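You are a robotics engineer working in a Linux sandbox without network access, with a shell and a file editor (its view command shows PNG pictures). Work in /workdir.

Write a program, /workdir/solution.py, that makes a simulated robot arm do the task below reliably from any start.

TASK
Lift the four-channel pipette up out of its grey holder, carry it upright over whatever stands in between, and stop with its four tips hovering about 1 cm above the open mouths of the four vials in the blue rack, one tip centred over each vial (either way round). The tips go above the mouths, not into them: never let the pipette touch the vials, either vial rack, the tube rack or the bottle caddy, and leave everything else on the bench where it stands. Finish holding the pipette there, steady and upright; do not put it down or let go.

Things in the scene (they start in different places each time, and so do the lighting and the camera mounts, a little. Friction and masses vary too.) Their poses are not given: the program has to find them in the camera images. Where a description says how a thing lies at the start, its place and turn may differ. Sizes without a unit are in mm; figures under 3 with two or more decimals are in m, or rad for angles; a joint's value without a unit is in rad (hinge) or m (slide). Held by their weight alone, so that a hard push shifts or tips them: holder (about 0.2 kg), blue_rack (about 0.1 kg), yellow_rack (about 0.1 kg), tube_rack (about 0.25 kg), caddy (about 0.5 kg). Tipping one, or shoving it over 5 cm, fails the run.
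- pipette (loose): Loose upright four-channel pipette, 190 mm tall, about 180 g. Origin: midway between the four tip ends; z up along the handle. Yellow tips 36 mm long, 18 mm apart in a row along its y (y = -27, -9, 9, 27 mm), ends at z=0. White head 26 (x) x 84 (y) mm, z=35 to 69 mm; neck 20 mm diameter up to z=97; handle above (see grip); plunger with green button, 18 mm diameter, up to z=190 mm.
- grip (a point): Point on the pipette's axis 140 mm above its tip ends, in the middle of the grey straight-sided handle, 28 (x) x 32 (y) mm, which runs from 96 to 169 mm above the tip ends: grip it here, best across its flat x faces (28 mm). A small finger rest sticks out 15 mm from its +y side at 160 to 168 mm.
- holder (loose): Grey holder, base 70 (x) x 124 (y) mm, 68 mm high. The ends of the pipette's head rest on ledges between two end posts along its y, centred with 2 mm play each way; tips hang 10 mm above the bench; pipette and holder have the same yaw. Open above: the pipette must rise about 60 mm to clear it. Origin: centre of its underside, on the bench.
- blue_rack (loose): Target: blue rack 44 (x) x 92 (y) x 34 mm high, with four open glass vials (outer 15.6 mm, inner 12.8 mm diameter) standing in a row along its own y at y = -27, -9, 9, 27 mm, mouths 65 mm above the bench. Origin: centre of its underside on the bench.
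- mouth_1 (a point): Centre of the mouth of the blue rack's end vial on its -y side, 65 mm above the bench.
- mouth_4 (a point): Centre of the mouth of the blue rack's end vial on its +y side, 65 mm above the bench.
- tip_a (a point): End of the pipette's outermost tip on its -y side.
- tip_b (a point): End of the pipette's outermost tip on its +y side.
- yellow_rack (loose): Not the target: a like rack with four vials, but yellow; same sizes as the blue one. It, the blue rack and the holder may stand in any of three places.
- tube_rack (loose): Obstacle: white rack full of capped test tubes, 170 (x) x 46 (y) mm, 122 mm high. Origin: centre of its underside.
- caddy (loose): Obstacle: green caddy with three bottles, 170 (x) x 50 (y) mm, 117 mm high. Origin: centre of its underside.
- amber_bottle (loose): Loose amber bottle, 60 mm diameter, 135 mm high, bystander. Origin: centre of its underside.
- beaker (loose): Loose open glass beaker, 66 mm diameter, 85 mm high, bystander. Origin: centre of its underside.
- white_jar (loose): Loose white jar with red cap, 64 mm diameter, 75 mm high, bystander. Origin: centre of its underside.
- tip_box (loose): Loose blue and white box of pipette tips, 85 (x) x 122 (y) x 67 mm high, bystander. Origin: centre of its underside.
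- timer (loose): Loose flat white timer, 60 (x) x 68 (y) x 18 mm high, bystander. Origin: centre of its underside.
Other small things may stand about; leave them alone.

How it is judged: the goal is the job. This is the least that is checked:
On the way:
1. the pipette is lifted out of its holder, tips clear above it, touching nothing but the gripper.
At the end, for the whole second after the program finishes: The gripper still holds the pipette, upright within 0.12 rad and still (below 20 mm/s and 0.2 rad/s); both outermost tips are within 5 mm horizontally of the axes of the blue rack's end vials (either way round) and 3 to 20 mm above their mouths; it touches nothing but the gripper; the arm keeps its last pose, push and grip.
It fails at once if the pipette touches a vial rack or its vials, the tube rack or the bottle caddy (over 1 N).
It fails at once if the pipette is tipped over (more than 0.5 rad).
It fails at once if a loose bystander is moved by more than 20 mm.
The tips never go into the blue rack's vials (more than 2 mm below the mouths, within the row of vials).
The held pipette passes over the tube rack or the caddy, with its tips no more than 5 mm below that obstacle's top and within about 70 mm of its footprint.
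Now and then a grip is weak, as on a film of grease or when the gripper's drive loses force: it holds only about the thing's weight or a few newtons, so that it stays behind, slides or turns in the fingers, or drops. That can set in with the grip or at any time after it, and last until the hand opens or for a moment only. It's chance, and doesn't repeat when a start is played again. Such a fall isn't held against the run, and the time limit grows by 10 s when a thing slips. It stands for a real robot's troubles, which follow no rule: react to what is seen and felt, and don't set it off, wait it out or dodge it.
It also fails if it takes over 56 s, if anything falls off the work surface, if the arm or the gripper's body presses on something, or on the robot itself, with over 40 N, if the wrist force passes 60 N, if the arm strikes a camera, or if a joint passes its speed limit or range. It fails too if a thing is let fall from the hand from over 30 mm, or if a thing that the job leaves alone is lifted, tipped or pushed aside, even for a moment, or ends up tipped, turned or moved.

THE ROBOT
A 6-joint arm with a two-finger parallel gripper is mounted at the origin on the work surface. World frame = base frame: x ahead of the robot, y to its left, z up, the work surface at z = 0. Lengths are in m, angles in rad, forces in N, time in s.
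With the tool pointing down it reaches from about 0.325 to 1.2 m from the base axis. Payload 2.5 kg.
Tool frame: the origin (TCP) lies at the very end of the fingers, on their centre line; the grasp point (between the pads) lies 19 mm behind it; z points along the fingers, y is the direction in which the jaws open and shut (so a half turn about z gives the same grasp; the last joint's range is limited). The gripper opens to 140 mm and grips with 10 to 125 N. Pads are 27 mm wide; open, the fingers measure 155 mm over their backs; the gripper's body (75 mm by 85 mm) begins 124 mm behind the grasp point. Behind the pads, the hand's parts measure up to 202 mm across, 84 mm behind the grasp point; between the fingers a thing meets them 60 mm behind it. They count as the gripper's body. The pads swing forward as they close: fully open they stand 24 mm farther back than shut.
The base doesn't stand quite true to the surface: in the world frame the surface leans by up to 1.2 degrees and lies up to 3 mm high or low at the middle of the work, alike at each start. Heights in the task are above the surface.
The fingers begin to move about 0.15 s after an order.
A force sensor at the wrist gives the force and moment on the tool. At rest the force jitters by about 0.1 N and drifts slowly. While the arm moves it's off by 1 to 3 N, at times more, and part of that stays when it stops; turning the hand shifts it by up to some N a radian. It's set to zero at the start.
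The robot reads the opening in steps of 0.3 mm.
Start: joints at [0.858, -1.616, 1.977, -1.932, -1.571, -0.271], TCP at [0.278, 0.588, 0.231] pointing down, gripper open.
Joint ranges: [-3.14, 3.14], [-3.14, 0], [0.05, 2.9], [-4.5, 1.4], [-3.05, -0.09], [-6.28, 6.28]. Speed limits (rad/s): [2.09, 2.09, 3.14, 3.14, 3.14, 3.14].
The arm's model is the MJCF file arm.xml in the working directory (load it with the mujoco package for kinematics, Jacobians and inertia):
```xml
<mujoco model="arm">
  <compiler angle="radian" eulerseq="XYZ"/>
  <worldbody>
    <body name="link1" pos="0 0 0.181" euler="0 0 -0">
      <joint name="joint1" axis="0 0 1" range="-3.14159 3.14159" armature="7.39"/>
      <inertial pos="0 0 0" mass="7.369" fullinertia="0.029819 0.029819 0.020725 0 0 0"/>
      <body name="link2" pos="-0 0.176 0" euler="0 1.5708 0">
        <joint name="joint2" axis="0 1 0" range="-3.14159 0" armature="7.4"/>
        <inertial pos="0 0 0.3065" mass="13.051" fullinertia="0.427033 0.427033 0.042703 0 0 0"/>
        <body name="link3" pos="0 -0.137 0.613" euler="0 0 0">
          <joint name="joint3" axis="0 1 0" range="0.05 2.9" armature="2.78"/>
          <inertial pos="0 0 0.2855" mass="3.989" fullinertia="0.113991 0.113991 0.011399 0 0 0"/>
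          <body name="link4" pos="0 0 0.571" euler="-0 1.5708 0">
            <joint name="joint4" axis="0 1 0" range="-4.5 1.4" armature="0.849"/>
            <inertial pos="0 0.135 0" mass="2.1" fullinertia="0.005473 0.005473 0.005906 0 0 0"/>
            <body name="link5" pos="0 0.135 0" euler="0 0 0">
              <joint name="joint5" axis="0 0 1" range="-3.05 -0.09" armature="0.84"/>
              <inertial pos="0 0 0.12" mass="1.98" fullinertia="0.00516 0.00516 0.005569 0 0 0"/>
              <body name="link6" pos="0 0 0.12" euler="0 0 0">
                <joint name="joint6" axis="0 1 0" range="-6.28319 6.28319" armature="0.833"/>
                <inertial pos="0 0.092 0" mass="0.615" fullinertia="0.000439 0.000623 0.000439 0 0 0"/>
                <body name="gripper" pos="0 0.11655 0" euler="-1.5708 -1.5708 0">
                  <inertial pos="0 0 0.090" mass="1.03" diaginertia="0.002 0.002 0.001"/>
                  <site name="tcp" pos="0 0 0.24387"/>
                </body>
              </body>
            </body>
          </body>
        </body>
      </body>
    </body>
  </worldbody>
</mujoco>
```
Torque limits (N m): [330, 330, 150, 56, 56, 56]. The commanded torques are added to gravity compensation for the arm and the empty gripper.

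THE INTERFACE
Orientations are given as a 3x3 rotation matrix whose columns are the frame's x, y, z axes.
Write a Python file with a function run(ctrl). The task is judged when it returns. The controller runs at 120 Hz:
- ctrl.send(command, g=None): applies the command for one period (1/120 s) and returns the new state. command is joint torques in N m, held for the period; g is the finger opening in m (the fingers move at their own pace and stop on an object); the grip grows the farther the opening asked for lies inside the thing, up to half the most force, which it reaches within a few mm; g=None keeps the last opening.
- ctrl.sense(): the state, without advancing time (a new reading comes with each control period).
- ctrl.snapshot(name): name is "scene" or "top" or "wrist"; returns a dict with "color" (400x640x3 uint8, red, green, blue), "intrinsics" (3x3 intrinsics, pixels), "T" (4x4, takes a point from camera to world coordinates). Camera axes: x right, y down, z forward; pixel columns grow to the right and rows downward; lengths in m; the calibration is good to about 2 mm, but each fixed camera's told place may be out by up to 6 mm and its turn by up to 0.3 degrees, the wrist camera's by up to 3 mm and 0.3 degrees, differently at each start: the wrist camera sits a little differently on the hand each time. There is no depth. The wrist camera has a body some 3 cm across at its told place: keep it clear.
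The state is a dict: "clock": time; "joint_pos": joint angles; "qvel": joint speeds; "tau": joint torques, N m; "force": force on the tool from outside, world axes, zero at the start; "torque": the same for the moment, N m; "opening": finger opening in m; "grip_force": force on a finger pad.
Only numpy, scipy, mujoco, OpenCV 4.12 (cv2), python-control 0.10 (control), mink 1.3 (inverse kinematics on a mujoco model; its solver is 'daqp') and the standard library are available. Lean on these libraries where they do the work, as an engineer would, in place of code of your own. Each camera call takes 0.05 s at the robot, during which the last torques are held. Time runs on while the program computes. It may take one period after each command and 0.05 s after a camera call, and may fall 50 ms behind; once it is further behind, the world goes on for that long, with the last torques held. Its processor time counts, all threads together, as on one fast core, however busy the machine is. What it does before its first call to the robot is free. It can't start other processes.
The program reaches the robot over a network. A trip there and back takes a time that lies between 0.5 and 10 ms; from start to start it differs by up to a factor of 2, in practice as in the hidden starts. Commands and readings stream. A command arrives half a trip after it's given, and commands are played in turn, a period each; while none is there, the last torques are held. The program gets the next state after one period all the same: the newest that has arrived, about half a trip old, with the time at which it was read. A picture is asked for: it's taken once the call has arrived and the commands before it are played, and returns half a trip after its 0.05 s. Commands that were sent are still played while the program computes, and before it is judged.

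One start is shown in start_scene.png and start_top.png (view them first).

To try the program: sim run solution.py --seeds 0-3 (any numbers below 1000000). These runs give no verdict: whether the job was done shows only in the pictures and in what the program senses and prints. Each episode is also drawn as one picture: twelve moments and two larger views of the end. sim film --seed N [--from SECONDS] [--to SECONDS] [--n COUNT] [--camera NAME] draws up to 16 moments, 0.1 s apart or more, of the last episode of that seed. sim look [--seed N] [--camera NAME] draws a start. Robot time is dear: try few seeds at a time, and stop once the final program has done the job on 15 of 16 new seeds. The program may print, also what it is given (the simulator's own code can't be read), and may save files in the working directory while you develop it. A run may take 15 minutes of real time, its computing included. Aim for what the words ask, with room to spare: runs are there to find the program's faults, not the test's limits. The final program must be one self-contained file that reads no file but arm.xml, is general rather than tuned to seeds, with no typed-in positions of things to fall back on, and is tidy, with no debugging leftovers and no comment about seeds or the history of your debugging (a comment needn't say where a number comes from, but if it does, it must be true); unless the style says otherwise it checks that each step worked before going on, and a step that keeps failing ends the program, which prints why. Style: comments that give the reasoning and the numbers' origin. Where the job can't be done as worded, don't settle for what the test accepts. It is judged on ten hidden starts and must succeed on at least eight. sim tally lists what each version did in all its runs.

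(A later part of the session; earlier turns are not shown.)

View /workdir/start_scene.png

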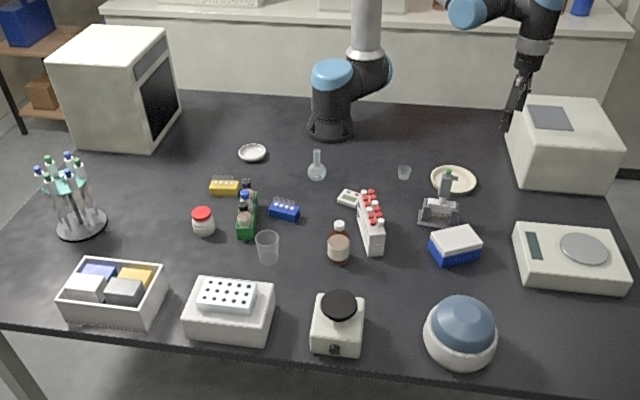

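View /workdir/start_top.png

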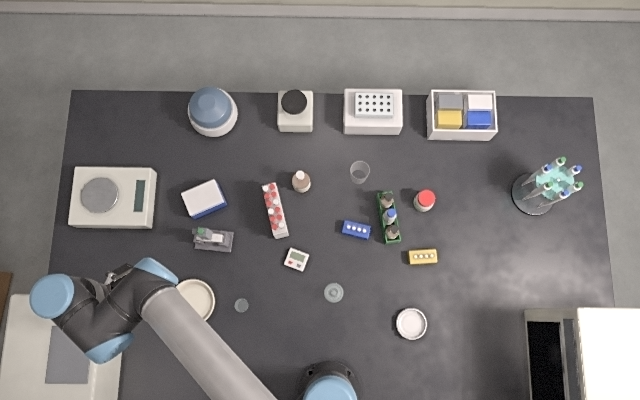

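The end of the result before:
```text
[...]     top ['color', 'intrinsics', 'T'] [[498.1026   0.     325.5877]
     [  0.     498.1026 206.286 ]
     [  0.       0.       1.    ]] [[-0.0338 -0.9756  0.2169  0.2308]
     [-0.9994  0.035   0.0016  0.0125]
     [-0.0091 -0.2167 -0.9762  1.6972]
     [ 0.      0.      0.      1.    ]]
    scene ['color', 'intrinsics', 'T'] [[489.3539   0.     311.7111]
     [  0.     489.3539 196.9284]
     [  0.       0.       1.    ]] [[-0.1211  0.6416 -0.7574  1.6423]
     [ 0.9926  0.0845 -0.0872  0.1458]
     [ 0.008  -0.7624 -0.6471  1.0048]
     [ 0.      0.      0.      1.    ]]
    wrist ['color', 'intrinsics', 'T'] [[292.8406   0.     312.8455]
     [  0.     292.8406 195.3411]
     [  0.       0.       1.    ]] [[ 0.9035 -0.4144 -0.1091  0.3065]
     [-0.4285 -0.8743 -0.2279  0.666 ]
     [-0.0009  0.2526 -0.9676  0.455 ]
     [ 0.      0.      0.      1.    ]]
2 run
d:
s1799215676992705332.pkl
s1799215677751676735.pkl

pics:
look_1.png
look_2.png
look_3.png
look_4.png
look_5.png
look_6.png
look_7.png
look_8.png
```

```bash
cd /workdir; python -c "
import mujoco,pickle,glob,numpy as np,cv2
np.set_printoptions(precision=4,suppress=True)
m=mujoco.MjModel.from_xml_path('arm.xml');d=mujoco.MjData(m)
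for f in sorted(glob.glob('d/s*')):
    o=pickle.load(open(f,'rb'));d.qpos[:]=o['s']['joint_pos'];mujoco.mj_forward(m,d)
    T=np.eye(4);T[:3,:3]=d.site_xmat[0].reshape(3,3);T[:3,3]=d.site_xpos[0]
    print(T,np.linalg.inv(T)@o['wrist']['T'],d.qfrc_bias)
M=np.zeros((6,6));mujoco.mj_fullM(m,M,d.qM) if hasattr(d,'qM') else None;print(M)
"; python -c "
import cv2,numpy as np,mujoco
print(mujoco.__version__)
a=cv2.imread('start_top.png')[150:290,170:450];b=cv2.imread('start_scene.png')[140:280,200:480]
cv2.imwrite('m.png',cv2.resize(np.vstack([a,b]),None,fx=4,fy=4,interpolation=cv2.INTER_CUBIC))"
```

View /workdir/m.png

```text
[[ 0.4276  0.904  -0.001   0.2776]
 [ 0.904  -0.4276 -0.0012  0.5872]
 [-0.0015 -0.0004 -1.      0.2304]
 [ 0.      0.      0.      1.    ]] [[-0.001  -0.9679 -0.2512  0.0833]
 [ 1.     -0.0009 -0.0008 -0.0076]
 [ 0.0005 -0.2512  0.9679 -0.2248]
 [ 0.      0.      0.      1.    ]] [  0.     -40.2909 -44.6959  -4.2634  -0.       0.    ]
[[ 0.4276  0.904  -0.0011  0.2775]
 [ 0.904  -0.4276 -0.0012  0.5871]
 [-0.0016 -0.0004 -1.      0.2303]
 [ 0.      0.      0.      1.    ]] [[-0.0011 -0.968  -0.2511  0.0834]
 [ 1.     -0.0009 -0.0007 -0.0076]
 [ 0.0005 -0.2511  0.968  -0.2248]
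 [ 0.      0.      0.      1.    ]] [  0.     -40.2908 -44.6951  -4.263   -0.       0.    ]
3.10.0
Traceback (most recent call last):
  File "<string>", line 9, in <module>
    M=np.zeros((6,6));mujoco.mj_fullM(m,M,d.qM) if hasattr(d,'qM') else None;print(M)
                      ~~~~~~~~~~~~~~~^^^^^^^^^^
TypeError: mj_fullM(): incompatible function arguments. The following argument types are supported:
    1. (m: mujoco._structs.MjModel, d: mujoco._structs.MjData, dst: typing.Annotated[numpy.typing.NDArray[numpy.float64], "[m, n]", "flags.writeable", "flags.c_contiguous"]) -> None

Invoked with: <mujoco._structs.MjModel object at 0x7f77faa554b0>, array([[0., 0., 0., 0., 0., 0.],
       [0., 0., 0., 0., 0., 0.],
       [0., 0., 0., 0., 0., 0.],
       [0., 0., 0., 0., 0., 0.],
       [0., 0., 0., 0., 0., 0.],
       [0., 0., 0., 0., 0., 0.]]), array([10.3416, 13.2002, -1.1442,  5.7735,  1.7452,  0.2644,  0.9634,
        0.4011,  0.2237,  0.047 ,  0.8972,  0.    ,  0.    ,  0.    ,
        0.1686,  0.8346, -0.    ,  0.    ,  0.    , -0.    , -0.0016])
```

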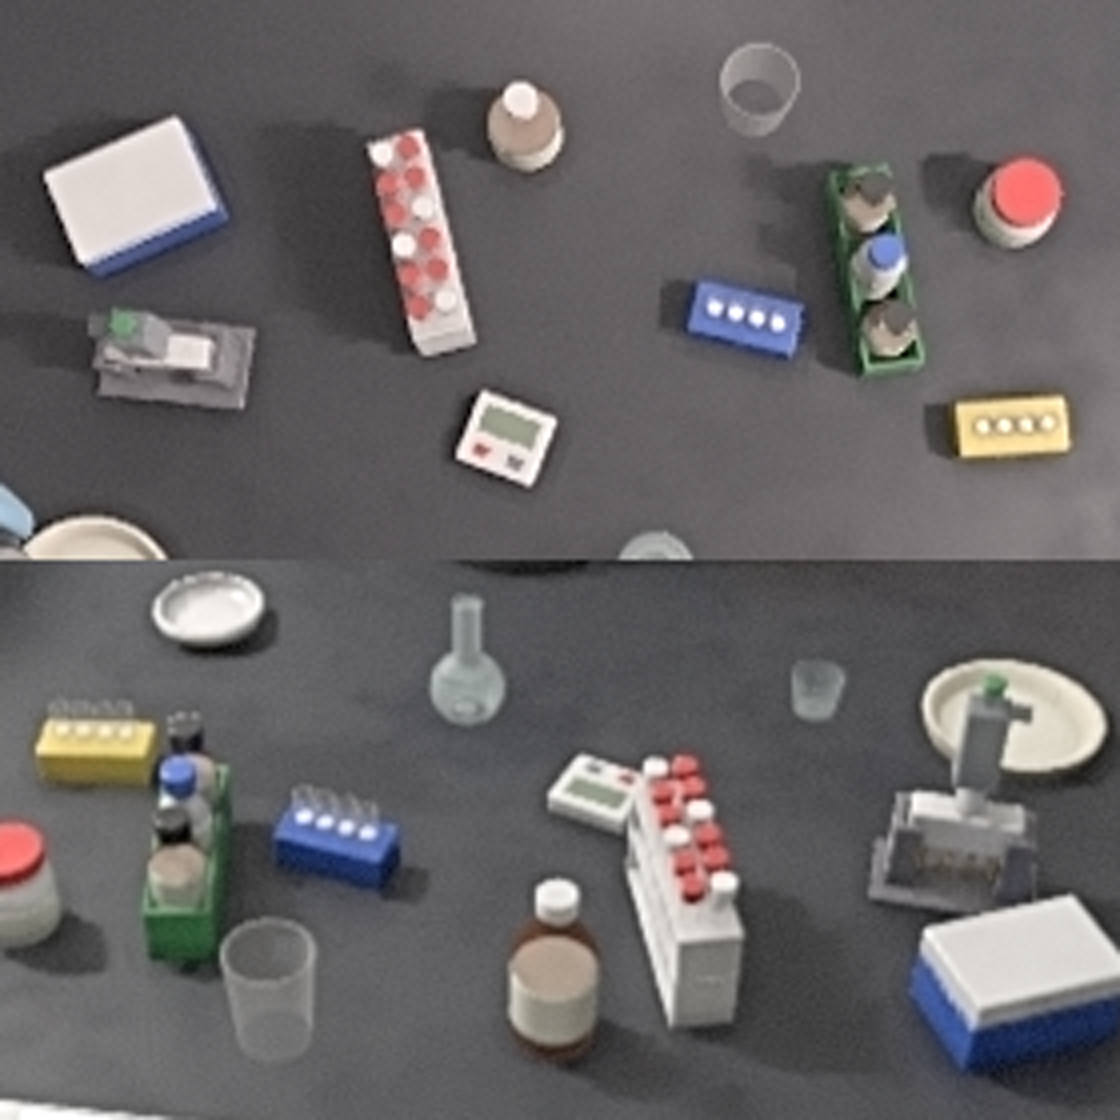

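```bash
cd /workdir; cat > c0.py <<'E'
import pickle,glob,numpy as np,cv2
np.set_printoptions(precision=3,suppress=True)
def onp(v,uv,z):
    uv=np.atleast_2d(uv);r=np.c_[uv,np.ones(len(uv))]@np.linalg.inv(v['intrinsics']).T@v['T'][:3,:3].T
    o=v['T'][:3,3];return o+r*((z-o[2])/r[:,2:])
for f in sorted(glob.glob('d/s*')):
    o=pickle.load(open(f,'rb'))
    for cam in('top','scene'):
      v=o[cam];h=cv2.cvtColor(v['color'],cv2.COLOR_RGB2HSV)
      for n,lo,hi,z in(('g',(50,70,50),(82,255,255),.2),('b',(104,110,50),(128,255,255),.034)):
        k,l,s,c=cv2.connectedComponentsWithStats(cv2.inRange(h,lo,hi))
        for i in range(1,k):
            if s[i,4]>7: print(cam,n,s[i,4],c[i],onp(v,c[i],z)[0],np.median(h[l==i],0))
E
python c0.py
```

```text
top g 28 [540.821 174.5  ] [ 0.641 -0.658  0.2  ] [ 70.   78.  145.5]
top g 11 [382.909 240.909] [ 0.45  -0.155  0.2  ] [58. 84. 76.]
top b 337 [467.332 115.54 ] [ 0.912 -0.5    0.034] [112. 132. 177.]
top b 13 [376.615 215.385] [ 0.562 -0.157  0.034] [112. 114. 167.]
top b 8 [421.  258.5] [ 0.41  -0.297  0.034] [113. 123. 107.]
top b 13 [439.462 265.692] [ 0.384 -0.357  0.034] [113. 131.  76.]
scene g 30 [ 32.7   153.233] [ 0.614 -0.765  0.2  ] [65.  94.  96.5]
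scene g 31 [ 64.161 155.258] [ 0.612 -0.673  0.2  ] [64. 88. 94.]
scene g 8 [330.5   162.875] [0.549 0.071 0.2  ] [67.5 73.5 62.5]
scene g 32 [ 32.688 171.344] [ 0.693 -0.719  0.2  ] [ 65. 101.  92.]
scene g 222 [251.369 225.766] [ 0.824 -0.092  0.2  ] [ 66. 127.  73.]
scene b 913 [13.849 14.285] [-0.797 -1.764  0.034] [112. 146.  74.]
scene b 68 [571.294   1.632] [-1.448  1.309  0.034] [112. 126. 152.]
scene b 24 [ 52.958 149.25 ] [ 0.371 -0.898  0.034] [111.  138.   96.5]
scene b 28 [ 21.821 164.464] [ 0.466 -0.953  0.034] [111.  136.   95.5]
scene b 31 [ 53.677 166.871] [ 0.465 -0.843  0.034] [110. 144. 101.]
scene b 336 [203.777 177.949] [ 0.458 -0.339  0.034] [111. 150.  96.]
scene b 48 [250.521 186.125] [ 0.479 -0.182  0.034] [112.  126.5 108. ]
scene b 440 [420.834 258.432] [0.72  0.335 0.034] [111.  177.5  78. ]
scene b 344 [ 90.689 267.026] [ 0.862 -0.523  0.034] [111. 138. 177.]
top g 23 [543.609 176.217] [ 0.649 -0.673  0.2  ] [ 71.  78. 128.]
top g 8 [361.    211.875] [ 0.548 -0.109  0.2  ] [58.5 95.  60.5]
top g 13 [365.769 226.385] [ 0.504 -0.121  0.2  ] [57. 88. 57.]
top g 8 [381.75  236.625] [ 0.472 -0.168  0.2  ] [60.5 74.5 62. ]
top g 15 [372.467 242.267] [ 0.455 -0.14   0.2  ] [57. 80. 62.]
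top b 330 [469.509 114.382] [ 0.924 -0.514  0.034] [113. 128. 152.]
top b 154 [317.935 183.506] [0.684 0.022 0.034] [113.  118.  148.5]
top b 69 [200.087 207.623] [0.608 0.421 0.034] [113. 126.  64.]
top b 15 [375.6 227.6] [ 0.528 -0.168  0.034] [113. 116. 148.]
scene g 27 [ 43.815 148.333] [ 0.591 -0.778  0.2  ] [66. 84. 97.]
scene g 22 [ 74.    151.182] [ 0.591 -0.684  0.2  ] [ 66.   82.  100.5]
scene g 31 [ 43.419 166.226] [ 0.671 -0.731  0.2  ] [ 67.  86. 104.]
scene g 155 [263.174 212.103] [ 0.76  -0.081  0.2  ] [ 66. 101.  68.]
scene b 1007 [20.601 10.751] [-0.794 -1.804  0.034] [113. 142.  82.]
scene b 38 [585.658   0.842] [-1.484  1.334  0.034] [112.  125.5 119. ]
scene b 15 [ 63.6 144.4] [ 0.352 -0.908  0.034] [112. 123. 109.]
scene b 26 [ 33.308 159.385] [ 0.45  -0.963  0.034] [111.  130.5 114. ]
scene b 26 [ 64.    162.577] [ 0.451 -0.851  0.034] [111.  129.  109.5]
scene b 33 [258.455 174.212] [ 0.41  -0.186  0.034] [113. 122. 135.]
scene b 364 [309.657 248.615] [0.714 0.031 0.034] [112.  127.  109.5]
scene b 149 [462.06  253.007] [0.665 0.452 0.034] [113. 113.  94.]
scene b 271 [ 97.823 261.387] [ 0.848 -0.53   0.034] [112. 131. 166.]
```

```bash
cd /workdir; sed -i 's/(50,70,50)/(50,40,45)/; s/(104,110,50)/(104,70,40)/' c0.py; python c0.py; python -c "
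import cv2,numpy as np,pickle,glob
R=[]
for f in sorted(glob.glob('d/s*')):
    o=pickle.load(open(f,'rb'));R.append(np.vstack([o['top']['color'][140:290,170:450],o['scene']['color'][130:280,190:470]]))
cv2.imwrite('m.png',cv2.resize(np.hstack(R)[...,::-1],None,fx=3,fy=3,interpolation=cv2.INTER_CUBIC))"
```

View /workdir/m.png

```text
top g 59 [551.814 150.695] [ 0.717 -0.702  0.2  ] [ 63.  55. 122.]
top g 8 [548.125 158.875] [ 0.69  -0.687  0.2  ] [ 81.5  43.5 157. ]
top g 8 [531.5   168.625] [ 0.661 -0.631  0.2  ] [ 81.   42.5 167. ]
top g 63 [568.381 173.524] [ 0.641 -0.743  0.2  ] [ 63.  52. 128.]
top g 102 [539.745 175.559] [ 0.637 -0.654  0.2  ] [ 77.  58. 163.]
top g 265 [370.483 225.079] [ 0.5  -0.12  0.2 ] [ 60.  48. 102.]
top g 16 [379.062 207.812] [ 0.553 -0.149  0.2  ] [63.5 48.  80.5]
top g 26 [305.231 221.654] [0.517 0.079 0.2  ] [ 63.   46.5 131.5]
top g 33 [381.818 224.485] [ 0.5   -0.155  0.2  ] [60. 53. 75.]
top b 419 [467.351 115.742] [ 0.912 -0.5    0.034] [112. 128. 168.]
top b 47 [567.787 157.66 ] [ 0.743 -0.833  0.034] [112.  88. 132.]
top b 31 [537.806 159.355] [ 0.741 -0.729  0.034] [110.  98. 148.]
top b 32 [555.75  182.844] [ 0.654 -0.779  0.034] [109.5  96.  146.5]
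top b 153 [235.261 204.15 ] [0.619 0.324 0.034] [113.  88.  72.]
top b 61 [376.738 214.934] [ 0.564 -0.158  0.034] [111.  97. 151.]
top b 362 [433.511 258.738] [ 0.408 -0.339  0.034] [113.  98. 148.]
scene g 65 [ 32.523 152.308] [ 0.61  -0.768  0.2  ] [ 64.  67. 111.]
scene g 74 [ 64.135 153.838] [ 0.605 -0.677  0.2  ] [ 64.   66.5 104.5]
scene g 31 [330.419 161.29 ] [0.541 0.07  0.2  ] [ 67.  53. 126.]
scene g 98 [ 34.99  169.653] [ 0.685 -0.717  0.2  ] [ 66.   56.  119.5]
scene g 15 [ 66.867 171.   ] [ 0.679 -0.629  0.2  ] [ 81.  45. 127.]
scene g 10 [ 55.1 180.9] [ 0.724 -0.639  0.2  ] [ 80.5  44.  115.5]
scene g 10 [ 70.2 180. ] [ 0.715 -0.601  0.2  ] [ 79.5  45.  107. ]
scene g 9 [ 42.556 183.889] [ 0.74  -0.664  0.2  ] [ 81.  49. 100.]
scene g 10 [ 46.8 190.3] [ 0.763 -0.64   0.2  ] [79.5 51.  73. ]
scene g 423 [253.106 220.891] [ 0.807 -0.091  0.2  ] [65. 75. 77.]
scene b 982 [14.338 14.934] [-0.788 -1.756  0.034] [112. 144.  74.]
scene b 88 [571.273   1.83 ] [-1.445  1.308  0.034] [112. 124. 146.]
scene b 10 [82.1  5.6] [-0.976 -1.467  0.034] [110. 133.  43.]
scene b 53 [ 53.472 147.981] [ 0.363 -0.9    0.034] [111. 108. 112.]
scene b 54 [ 21.87 163.63] [ 0.462 -0.956  0.034] [111.  111.5 121.5]
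scene b 67 [ 53.313 165.328] [ 0.457 -0.849  0.034] [109. 113. 115.]
scene b 481 [203.459 177.834] [ 0.457 -0.34   0.034] [112. 130.  93.]
scene b 77 [250.234 185.26 ] [ 0.475 -0.184  0.034] [112. 115. 131.]
scene b 520 [420.679 258.473] [0.721 0.335 0.034] [111. 175.  77.]
scene b 509 [ 91.57  266.275] [ 0.859 -0.522  0.034] [111. 124. 167.]
scene b 10 [449.6 332.5] [0.946 0.391 0.034] [104.5  70.   77. ]
scene b 8 [454.125 336.625] [0.956 0.4   0.034] [105.   70.5  72.5]
scene b 8 [463.25 337.75] [0.957 0.421 0.034] [105.  72.  69.]
scene b 27 [474.556 340.556] [0.961 0.445 0.034] [106.  72.  66.]
top g 51 [554.804 152.294] [ 0.725 -0.716  0.2  ] [ 63.  52. 114.]
top g 73 [542.699 176.644] [ 0.647 -0.67   0.2  ] [ 73.  64. 132.]
top g 54 [572.389 175.963] [ 0.648 -0.761  0.2  ] [ 63.   55.5 116. ]
top g 287 [369.425 233.491] [ 0.482 -0.132  0.2  ] [60. 53. 77.]
top g 16 [376.062 219.438] [ 0.524 -0.153  0.2  ] [61.5 57.  72. ]
top g 31 [382.71  235.935] [ 0.474 -0.171  0.2  ] [60. 54. 62.]
top g 27 [444.926 235.667] [ 0.471 -0.357  0.2  ] [ 63.  46. 135.]
top b 422 [469.223 115.045] [ 0.921 -0.513  0.034] [113. 125. 146.]
top b 49 [570.673 159.673] [ 0.751 -0.848  0.034] [113.  91. 116.]
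top b 31 [540.258 160.613] [ 0.75  -0.744  0.034] [111.  96. 126.]
top b 410 [317.488 180.127] [0.696 0.024 0.034] [114.  99. 136.]
top b 31 [558.032 185.258] [ 0.661 -0.794  0.034] [111.  98. 130.]
top b 123 [200.431 207.341] [0.609 0.42  0.034] [114. 117.  61.]
top b 59 [376.254 227.356] [ 0.528 -0.17   0.034] [113.  98. 137.]
top b 9 [142.556 265.778] [0.416 0.604 0.034] [104.  73. 117.]
top b 13 [ 52.769 283.077] [0.365 0.894 0.034] [104.  77. 100.]
top b 39 [108.564 353.103] [0.141 0.696 0.034] [104.  74. 108.]
top b 12 [ 99.917 360.333] [0.12  0.721 0.034] [104.   72.5 115. ]
scene g 58 [196.862 135.517] [ 0.456 -0.357  0.2  ] [71.  54.  89.5]
scene g 64 [ 43.625 146.906] [ 0.585 -0.782  0.2  ] [ 66.   61.5 104.5]
scene g 67 [ 74.09  149.403] [ 0.582 -0.688  0.2  ] [ 66.  62. 103.]
scene g 72 [ 43.875 165.431] [ 0.667 -0.732  0.2  ] [ 67.   65.  116.5]
scene g 9 [250.111 183.222] [ 0.654 -0.142  0.2  ] [67. 43. 64.]
scene g 320 [262.262 210.178] [ 0.754 -0.085  0.2  ] [66. 68. 69.]
scene b 1110 [21.406 11.439] [-0.786 -1.794  0.034] [113. 141.  81.]
scene b 52 [585.519   1.096] [-1.48   1.332  0.034] [112. 123. 117.]
scene b 50 [ 63.88 143.28] [ 0.345 -0.911  0.034] [112.  100.  117.5]
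scene b 57 [ 33.175 158.14 ] [ 0.444 -0.968  0.034] [111. 108. 116.]
scene b 61 [ 63.492 161.066] [ 0.443 -0.857  0.034] [110. 102. 118.]
scene b 68 [258.397 173.574] [ 0.406 -0.187  0.034] [113.  108.5 138.5]
scene b 565 [309.244 247.975] [0.711 0.03  0.034] [112. 121. 111.]
scene b 491 [465.544 255.346] [0.672 0.461 0.034] [113. 105.  92.]
scene b 425 [ 98.471 260.913] [ 0.847 -0.529  0.034] [112. 121. 159.]
```

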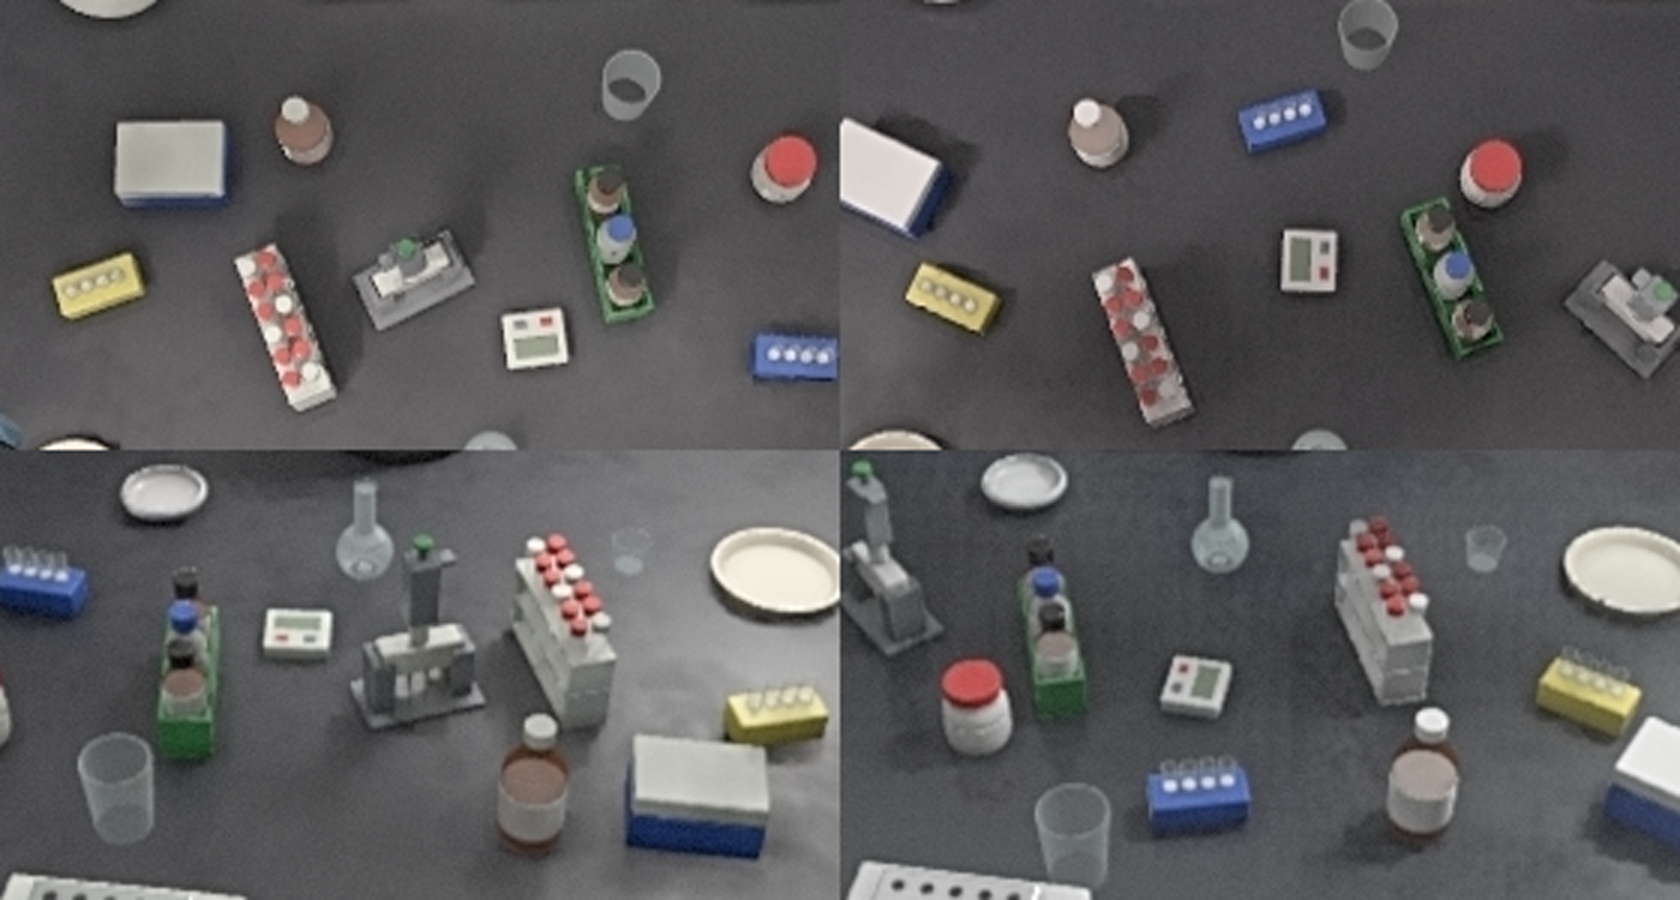

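```bash
cd /workdir; cat > arm_part.py <<'E'
import cv2
import mujoco
import numpy as np
from scipy.spatial.transform import Rotation
DT=1/120
def down(yaw):
    c,s=np.cos(yaw),np.sin(yaw)
    return np.array([[c,s,0],[s,-c,0],[0,0,-1.]])
def pose(R,p):
    T=np.eye(4);T[:3,:3]=R;T[:3,3]=p;return T
def rot(v): return cv2.Rodrigues(np.asarray(v,float))[0]
def rotvec(R): return Rotation.from_matrix(R).as_rotvec()
class Arm:
    def __init__(s,ctrl):
        s.m=mujoco.MjModel.from_xml_path('arm.xml');s.d=mujoco.MjData(s.m);s.ctrl=ctrl
        s.state=ctrl.sense();s.q=s.state['joint_pos'].copy();s.I=np.zeros(6);s.M=np.zeros((6,6));s.g=None;s.log=[]
    def fk(s,q):
        s.d.qpos[:]=q;mujoco.mj_kinematics(s.m,s.d);mujoco.mj_comPos(s.m,s.d)
        return pose(s.d.site_xmat[0].reshape(3,3),s.d.site_xpos[0])
    def jac(s):
        J=np.zeros((6,6));mujoco.mj_jacSite(s.m,s.d,J[:3],J[3:],0);return J
    def ik(s,T,q):
        q=q.copy()
        for _ in range(60):
            C=s.fk(q);e=np.r_[T[:3,3]-C[:3,3],rotvec(T[:3,:3]@C[:3,:3].T)]
            if np.abs(e).max()<1e-6:break
            dq=np.linalg.solve(s.jac(),e);q+=dq*min(1,.4/np.abs(dq).max())
        return q
    def step(s,q,v=np.zeros(6),a=np.zeros(6)):
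        s.q=q;s.d.qpos[:]=q;s.d.qvel[:]=v;s.m.opt.gravity[:]=0;mujoco.mj_forward(s.m,s.d);mujoco.mj_fullM(s.m,s.d,s.M)
        e=q-s.state['joint_pos'];de=v-s.state['qvel'];w=20
        s.I+=s.M@e*(w**3*.2*DT)
        u=s.M@(a+w*w*e+1.6*w*de)+s.d.qfrc_bias+s.I
        s.state=st=s.ctrl.send(u,s.g)
        s.log.append(np.r_[st['clock'],q,v,e,u-s.M@a-s.d.qfrc_bias,st['force'],st['torque'],st['opening'],st['grip_force'],st['qvel']])
    def hold(s,t):
        for _ in range(round(t/DT)):s.step(s.q)
    def movej(s,q1,T=None):
        q0=s.q;D=q1-q0;T=T or max(.7,(np.abs(D)/[1,1,1.3,1.5,1.5,2.2]).max()*1.875);n=round(T/DT)
        for i in range(1,n+1):
            u=i/n;s.step(q0+D*(10*u**3-15*u**4+6*u**5),D*30*u*u*(1-u)**2/T,D*60*u*(1-u)*(1-2*u)/T/T)
E
cat arm_part.py > p1.py; cat >> p1.py <<'E'
import pickle
def run(ctrl):
    a=Arm(ctrl);V=[]
    def snap(tag):
        a.hold(.4);v=ctrl.snapshot('wrist');v['H']=a.fk(a.state['joint_pos']);v['tag']=tag;V.append(v);a.state=ctrl.sense()
    T=a.fk(a.q);T[2,3]=.3;a.movej(a.ik(T,a.q))
    for tag,c,z,yaws in(('rack',(.408,-.339),.17,(1.57,0,-1.57)),('pip',(.525,.078),.23,(-1.17,.4,1.97,3.54))):
        for i,y in enumerate(yaws):
            R=down(y)
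            if i==0:a.movej(a.ik(pose(R,[*c,.3]),a.q));snap(tag)
            a.movej(a.ik(pose(R,[*c,z]),a.q));snap(tag)
        a.movej(a.ik(pose(R,[*c,.3]),a.q))
    pickle.dump((V,np.array(a.log)),open('d/v1.pkl','wb'))
E
sim run p1.py --seeds 1; python -c "
import cv2,numpy as np,pickle
np.set_printoptions(precision=4,suppress=True,linewidth=170)
V,L=pickle.load(open('d/v1.pkl','rb'))
im=[v['color'][...,::-1] for v in V]
cv2.imwrite('m.png',np.vstack([np.hstack(im[i:i+3]) for i in (0,3,6)]))
for v in V:print((np.linalg.inv(v['H'])@v['T'])[:3].ravel())
np.set_printoptions(precision=2)
for r in L[:700:14]:print(r[0],r[7:13],r[13:19]*1e3,r[19:25])
"
```

View /workdir/m.png

```text
seed 1: ran (20.78 s)
  peaks (forces smoothed over 0.04 s; joint_speed as a share of its limit): {'wrist_N': 2.58, 'joint_speed': 0.7}
seed 1 drawn, picture: /workdir/pics/film_3_1.png
1 run
[-0.001  -0.9679 -0.2512  0.0834  1.     -0.0009 -0.0008 -0.0077  0.0006 -0.2512  0.9679 -0.2248]
[-0.0011 -0.9679 -0.2513  0.0833  1.     -0.0009 -0.0007 -0.0076  0.0005 -0.2513  0.9679 -0.2248]
[-0.001  -0.9679 -0.2512  0.0833  1.     -0.0009 -0.0007 -0.0076  0.0005 -0.2512  0.9679 -0.2248]
[-0.001  -0.9679 -0.2512  0.0833  1.     -0.0009 -0.0008 -0.0076  0.0005 -0.2512  0.9679 -0.2248]
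[-0.0011 -0.9679 -0.2512  0.0834  1.     -0.0009 -0.0007 -0.0076  0.0005 -0.2512  0.9679 -0.2248]
[-0.0011 -0.9679 -0.2512  0.0833  1.     -0.0009 -0.0007 -0.0076  0.0005 -0.2512  0.9679 -0.2248]
[-0.0011 -0.9679 -0.2512  0.0834  1.     -0.0009 -0.0007 -0.0076  0.0005 -0.2512  0.9679 -0.2248]
[-0.0011 -0.9679 -0.2512  0.0833  1.     -0.001  -0.0008 -0.0076  0.0005 -0.2512  0.9679 -0.2248]
[-0.0011 -0.9679 -0.2513  0.0833  1.     -0.0009 -0.0008 -0.0076  0.0005 -0.2513  0.9679 -0.2248]
0.0083 [ 0. -0. -0.  0.  0.  0.] [ 0. -0. -0.  0.  0.  0.] [ 0.12 -0.19  0.14  0.03 -0.05 -0.04]
0.125 [ 0.   -0.03 -0.09  0.12  0.    0.  ] [ 0.   -0.11 -0.21  0.25  0.01  0.03] [ 0.06 -1.22 -0.64  0.05  0.02  0.02]
0.2417 [ 0.   -0.08 -0.21  0.29  0.    0.  ] [ 0.02  0.07  0.11  0.07  0.   -0.05] [-0.3   1.16  0.72  0.14  0.02 -0.05]
0.3583 [ 0.   -0.1  -0.25  0.35  0.    0.  ] [-0.01  0.14  0.2  -0.04 -0.01  0.03] [ 0.12 -0.36 -0.48  0.05  0.    0.01]
0.475 [ 0.   -0.07 -0.19  0.27  0.    0.  ] [-0.04  0.08  0.14  0.03  0.08 -0.04] [ 0.26 -0.87  0.    0.11  0.06 -0.02]
0.5917 [ 0.   -0.03 -0.07  0.1   0.    0.  ] [ 0.01 -0.02 -0.08  0.04  0.03 -0.  ] [-0.32  1.63  0.6   0.18  0.01  0.01]
0.7083 [-0. -0.  0.  0. -0. -0.] [ 0.02 -0.19 -0.36  0.32 -0.04  0.07] [ 0.39 -2.46 -2.05  0.12 -0.01  0.04]
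0.825 [-0.02 -0.    0.    0.   -0.   -0.02] [-0.07  0.04  0.03 -0.16  0.01 -0.05] [-0.47  0.22  0.48  0.04 -0.03 -0.01]
0.9417 [-0.06 -0.01  0.01  0.   -0.   -0.08] [ 0.02  0.01  0.1  -0.21  0.07 -0.04] [-0.27  0.68  0.49  0.06  0.06 -0.06]
1.0583 [-0.13 -0.02  0.01  0.   -0.   -0.16] [-0.06  0.06  0.15 -0.06  0.   -0.1 ] [-0.81 -0.59 -0.5  -0.04 -0.03 -0.06]
1.175 [-0.22 -0.02  0.02  0.   -0.   -0.27] [-0.13  0.03  0.07 -0.04  0.12 -0.18] [-1.1  -0.38  0.07 -0.01  0.07 -0.23]
1.2917 [-0.31 -0.04  0.03  0.01 -0.   -0.38] [-0.16 -0.05  0.06  0.06  0.03 -0.23] [-1.91  0.82  1.02  0.15 -0.01 -0.26]
1.4083 [-0.41 -0.05  0.04  0.01 -0.   -0.51] [-0.1  -0.09  0.08 -0.09  0.04 -0.28] [-1.8  -0.87 -0.41 -0.14  0.03 -0.31]
1.525 [-0.51 -0.06  0.05  0.01 -0.   -0.63] [-0.21 -0.09 -0.01  0.06 -0.01 -0.3 ] [-2.59 -0.85  0.19  0.06 -0.   -0.29]
1.6417 [-0.61 -0.07  0.06  0.01 -0.   -0.75] [-0.19 -0.04 -0.01  0.06  0.07 -0.32] [-3.03 -0.26  0.13  0.03  0.03 -0.41]
1.7583 [-0.7  -0.08  0.06  0.02 -0.   -0.87] [-0.19 -0.04  0.04  0.03 -0.02 -0.28] [-3.58 -1.27 -0.13 -0.02  0.01 -0.48]
1.875 [-0.79 -0.09  0.07  0.02 -0.   -0.97] [-0.18 -0.03  0.08  0.    0.03 -0.33] [-3.91  0.68  1.29  0.14 -0.03 -0.56]
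1.9917 [-0.86 -0.1   0.08  0.02 -0.   -1.06] [-0.17 -0.04  0.05  0.01  0.07 -0.31] [-4.24 -1.9  -0.6  -0.1   0.06 -0.6 ]
2.1083 [-0.92 -0.11  0.08  0.02 -0.   -1.13] [-0.14 -0.07  0.02 -0.01  0.03 -0.24] [-4.76 -0.23  0.57  0.03  0.01 -0.58]
2.225 [-0.96 -0.11  0.09  0.02 -0.   -1.19] [-0.14 -0.06 -0.04  0.01 -0.02 -0.2 ] [-4.76 -0.03  0.4   0.01 -0.02 -0.63]
2.3417 [-0.99 -0.11  0.09  0.02 -0.   -1.22] [-0.08 -0.05  0.05  0.02  0.01 -0.21] [-4.03 -2.46 -0.54 -0.04  0.03 -0.69]
2.4583 [-1.   -0.12  0.09  0.02 -0.   -1.23] [-0.11 -0.    0.03 -0.02 -0.02 -0.13] [-5.73  0.01  0.67  0.05 -0.03 -0.64]
2.575 [-0.99 -0.11  0.09  0.02 -0.   -1.22] [-0.08 -0.02 -0.03  0.01  0.07 -0.13] [-4.86 -1.45 -0.43 -0.07  0.05 -0.71]
2.6917 [-0.97 -0.11  0.09  0.02 -0.   -1.19] [ 0.06  0.01 -0.04  0.04 -0.04 -0.01] [-4.38  0.07  0.62  0.04 -0.01 -0.67]
2.8083 [-0.93 -0.11  0.08  0.02 -0.   -1.14] [ 0.05 -0.01  0.01 -0.01 -0.05  0.02] [-4.53 -0.49  0.24 -0.01 -0.04 -0.61]
2.925 [-0.87 -0.1   0.08  0.02 -0.   -1.07] [ 0.02  0.11  0.02  0.   -0.07  0.12] [-3.92 -0.23  0.41 -0.01 -0.03 -0.6 ]
3.0417 [-0.8  -0.09  0.07  0.02 -0.   -0.99] [ 0.07 -0.08 -0.09  0.04 -0.02  0.13] [-3.75 -0.21  0.38  0.05 -0.01 -0.53]
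3.1583 [-0.72 -0.08  0.07  0.02 -0.   -0.88] [ 0.06  0.06 -0.01 -0.05 -0.08  0.17] [-3.54  0.17  0.13 -0.05 -0.03 -0.48]
3.275 [-0.63 -0.07  0.06  0.01 -0.   -0.77] [ 0.15  0.01  0.01 -0.04 -0.04  0.2 ] [-3.02  0.09  0.44  0.02 -0.05 -0.44]
3.3917 [-0.53 -0.06  0.05  0.01 -0.   -0.65] [ 0.17  0.07  0.03  0.   -0.04  0.26] [-2.1  -0.84 -0.29 -0.02  0.01 -0.35]
3.5083 [-0.43 -0.05  0.04  0.01 -0.   -0.53] [ 0.22  0.07  0.02  0.03 -0.    0.27] [-1.22  0.71  0.24  0.04  0.04 -0.31]
3.625 [-0.33 -0.04  0.03  0.01 -0.   -0.4 ] [ 0.14  0.07 -0.03 -0.02 -0.04  0.28] [-1.57  0.34  0.19  0.04 -0.01 -0.27]
3.7417 [-0.23 -0.03  0.02  0.01 -0.   -0.28] [ 0.27  0.08 -0.03  0.01 -0.01  0.31] [-0.72  0.67  0.39  0.03  0.01 -0.19]
3.8583 [-0.14 -0.02  0.01  0.   -0.   -0.18] [ 0.19  0.06 -0.07 -0.02 -0.08  0.31] [-1.21 -0.72 -0.38 -0.06 -0.01 -0.08]
3.975 [-0.07 -0.01  0.01  0.   -0.   -0.09] [ 0.14  0.06 -0.05  0.   -0.    0.28] [-1.03 -0.13 -0.52 -0.03  0.05 -0.05]
4.0917 [-0.02 -0.    0.    0.   -0.   -0.03] [ 0.12  0.07 -0.11 -0.02 -0.03  0.3 ] [-0.54  0.07 -0.08 -0.05 -0.03 -0.05]
4.2083 [-0. -0.  0.  0. -0. -0.] [ 0.03  0.04  0.06 -0.04 -0.01  0.15] [-0.62 -0.03  0.19  0.   -0.02 -0.02]
4.325 [0. 0. 0. 0. 0. 0.] [ 0.1  -0.02 -0.05 -0.04  0.03  0.12] [-0.23 -0.49 -0.43 -0.04 -0.    0.01]
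4.4417 [0. 0. 0. 0. 0. 0.] [ 0.12  0.03 -0.04  0.02  0.02  0.13] [-0.52  0.35  0.37  0.07  0.   -0.02]
4.5583 [0. 0. 0. 0. 0. 0.] [ 0.07 -0.07 -0.02  0.08 -0.06  0.  ] [ 0.1  -1.53 -0.49 -0.   -0.04  0.02]
4.7417 [ 0.    0.01  0.02 -0.04 -0.    0.  ] [-0.04  0.21  0.3  -0.36  0.24 -0.13] [ 0.14  3.69  2.91 -0.29  0.11  0.02]
4.8583 [ 0.    0.1   0.24 -0.35 -0.    0.  ] [-0.    0.11  0.29 -0.42  0.02  0.  ] [-0.47  0.04  0.53 -0.09 -0.05 -0.01]
4.975 [ 0.    0.19  0.45 -0.64 -0.    0.  ] [ 0.   -0.27 -0.4   0.08 -0.04  0.07] [-0.09 -1.31 -0.55 -0.15 -0.01  0.  ]
5.0917 [ 0.    0.21  0.48 -0.69 -0.    0.  ] [ 0.02 -0.2  -0.45  0.13  0.02 -0.01] [-0.38  0.38  0.17 -0.18  0.   -0.02]
5.2083 [ 0.    0.13  0.31 -0.45 -0.    0.  ] [ 0.04 -0.01 -0.06 -0.09  0.04  0.03] [ 0.5  -0.58 -0.26 -0.3   0.03  0.03]
5.325 [ 0.    0.03  0.07 -0.1  -0.    0.  ] [-0.02  0.18  0.35 -0.21  0.01 -0.03] [ 0.09  1.56  1.88 -0.1   0.05  0.01]
5.4417 [0. 0. 0. 0. 0. 0.] [-0.03  0.24  0.63 -0.33  0.01  0.02] [ 0.2  -0.48 -0.29 -0.1  -0.03 -0.  ]
5.5583 [0. 0. 0. 0. 0. 0.] [ 0.01 -0.06 -0.2   0.45 -0.01 -0.02] [ 0.12  0.6   0.42  0.1   0.02 -0.03]
5.675 [0. 0. 0. 0. 0. 0.] [ 0.07 -0.12 -0.19  0.4  -0.   -0.06] [ 0.65 -0.16 -0.39 -0.05 -0.01  0.01]
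5.7917 [0. 0. 0. 0. 0. 0.] [-0.04 -0.08 -0.15  0.2   0.05 -0.04] [-0.21  0.89  0.52  0.06  0.05 -0.04]
```

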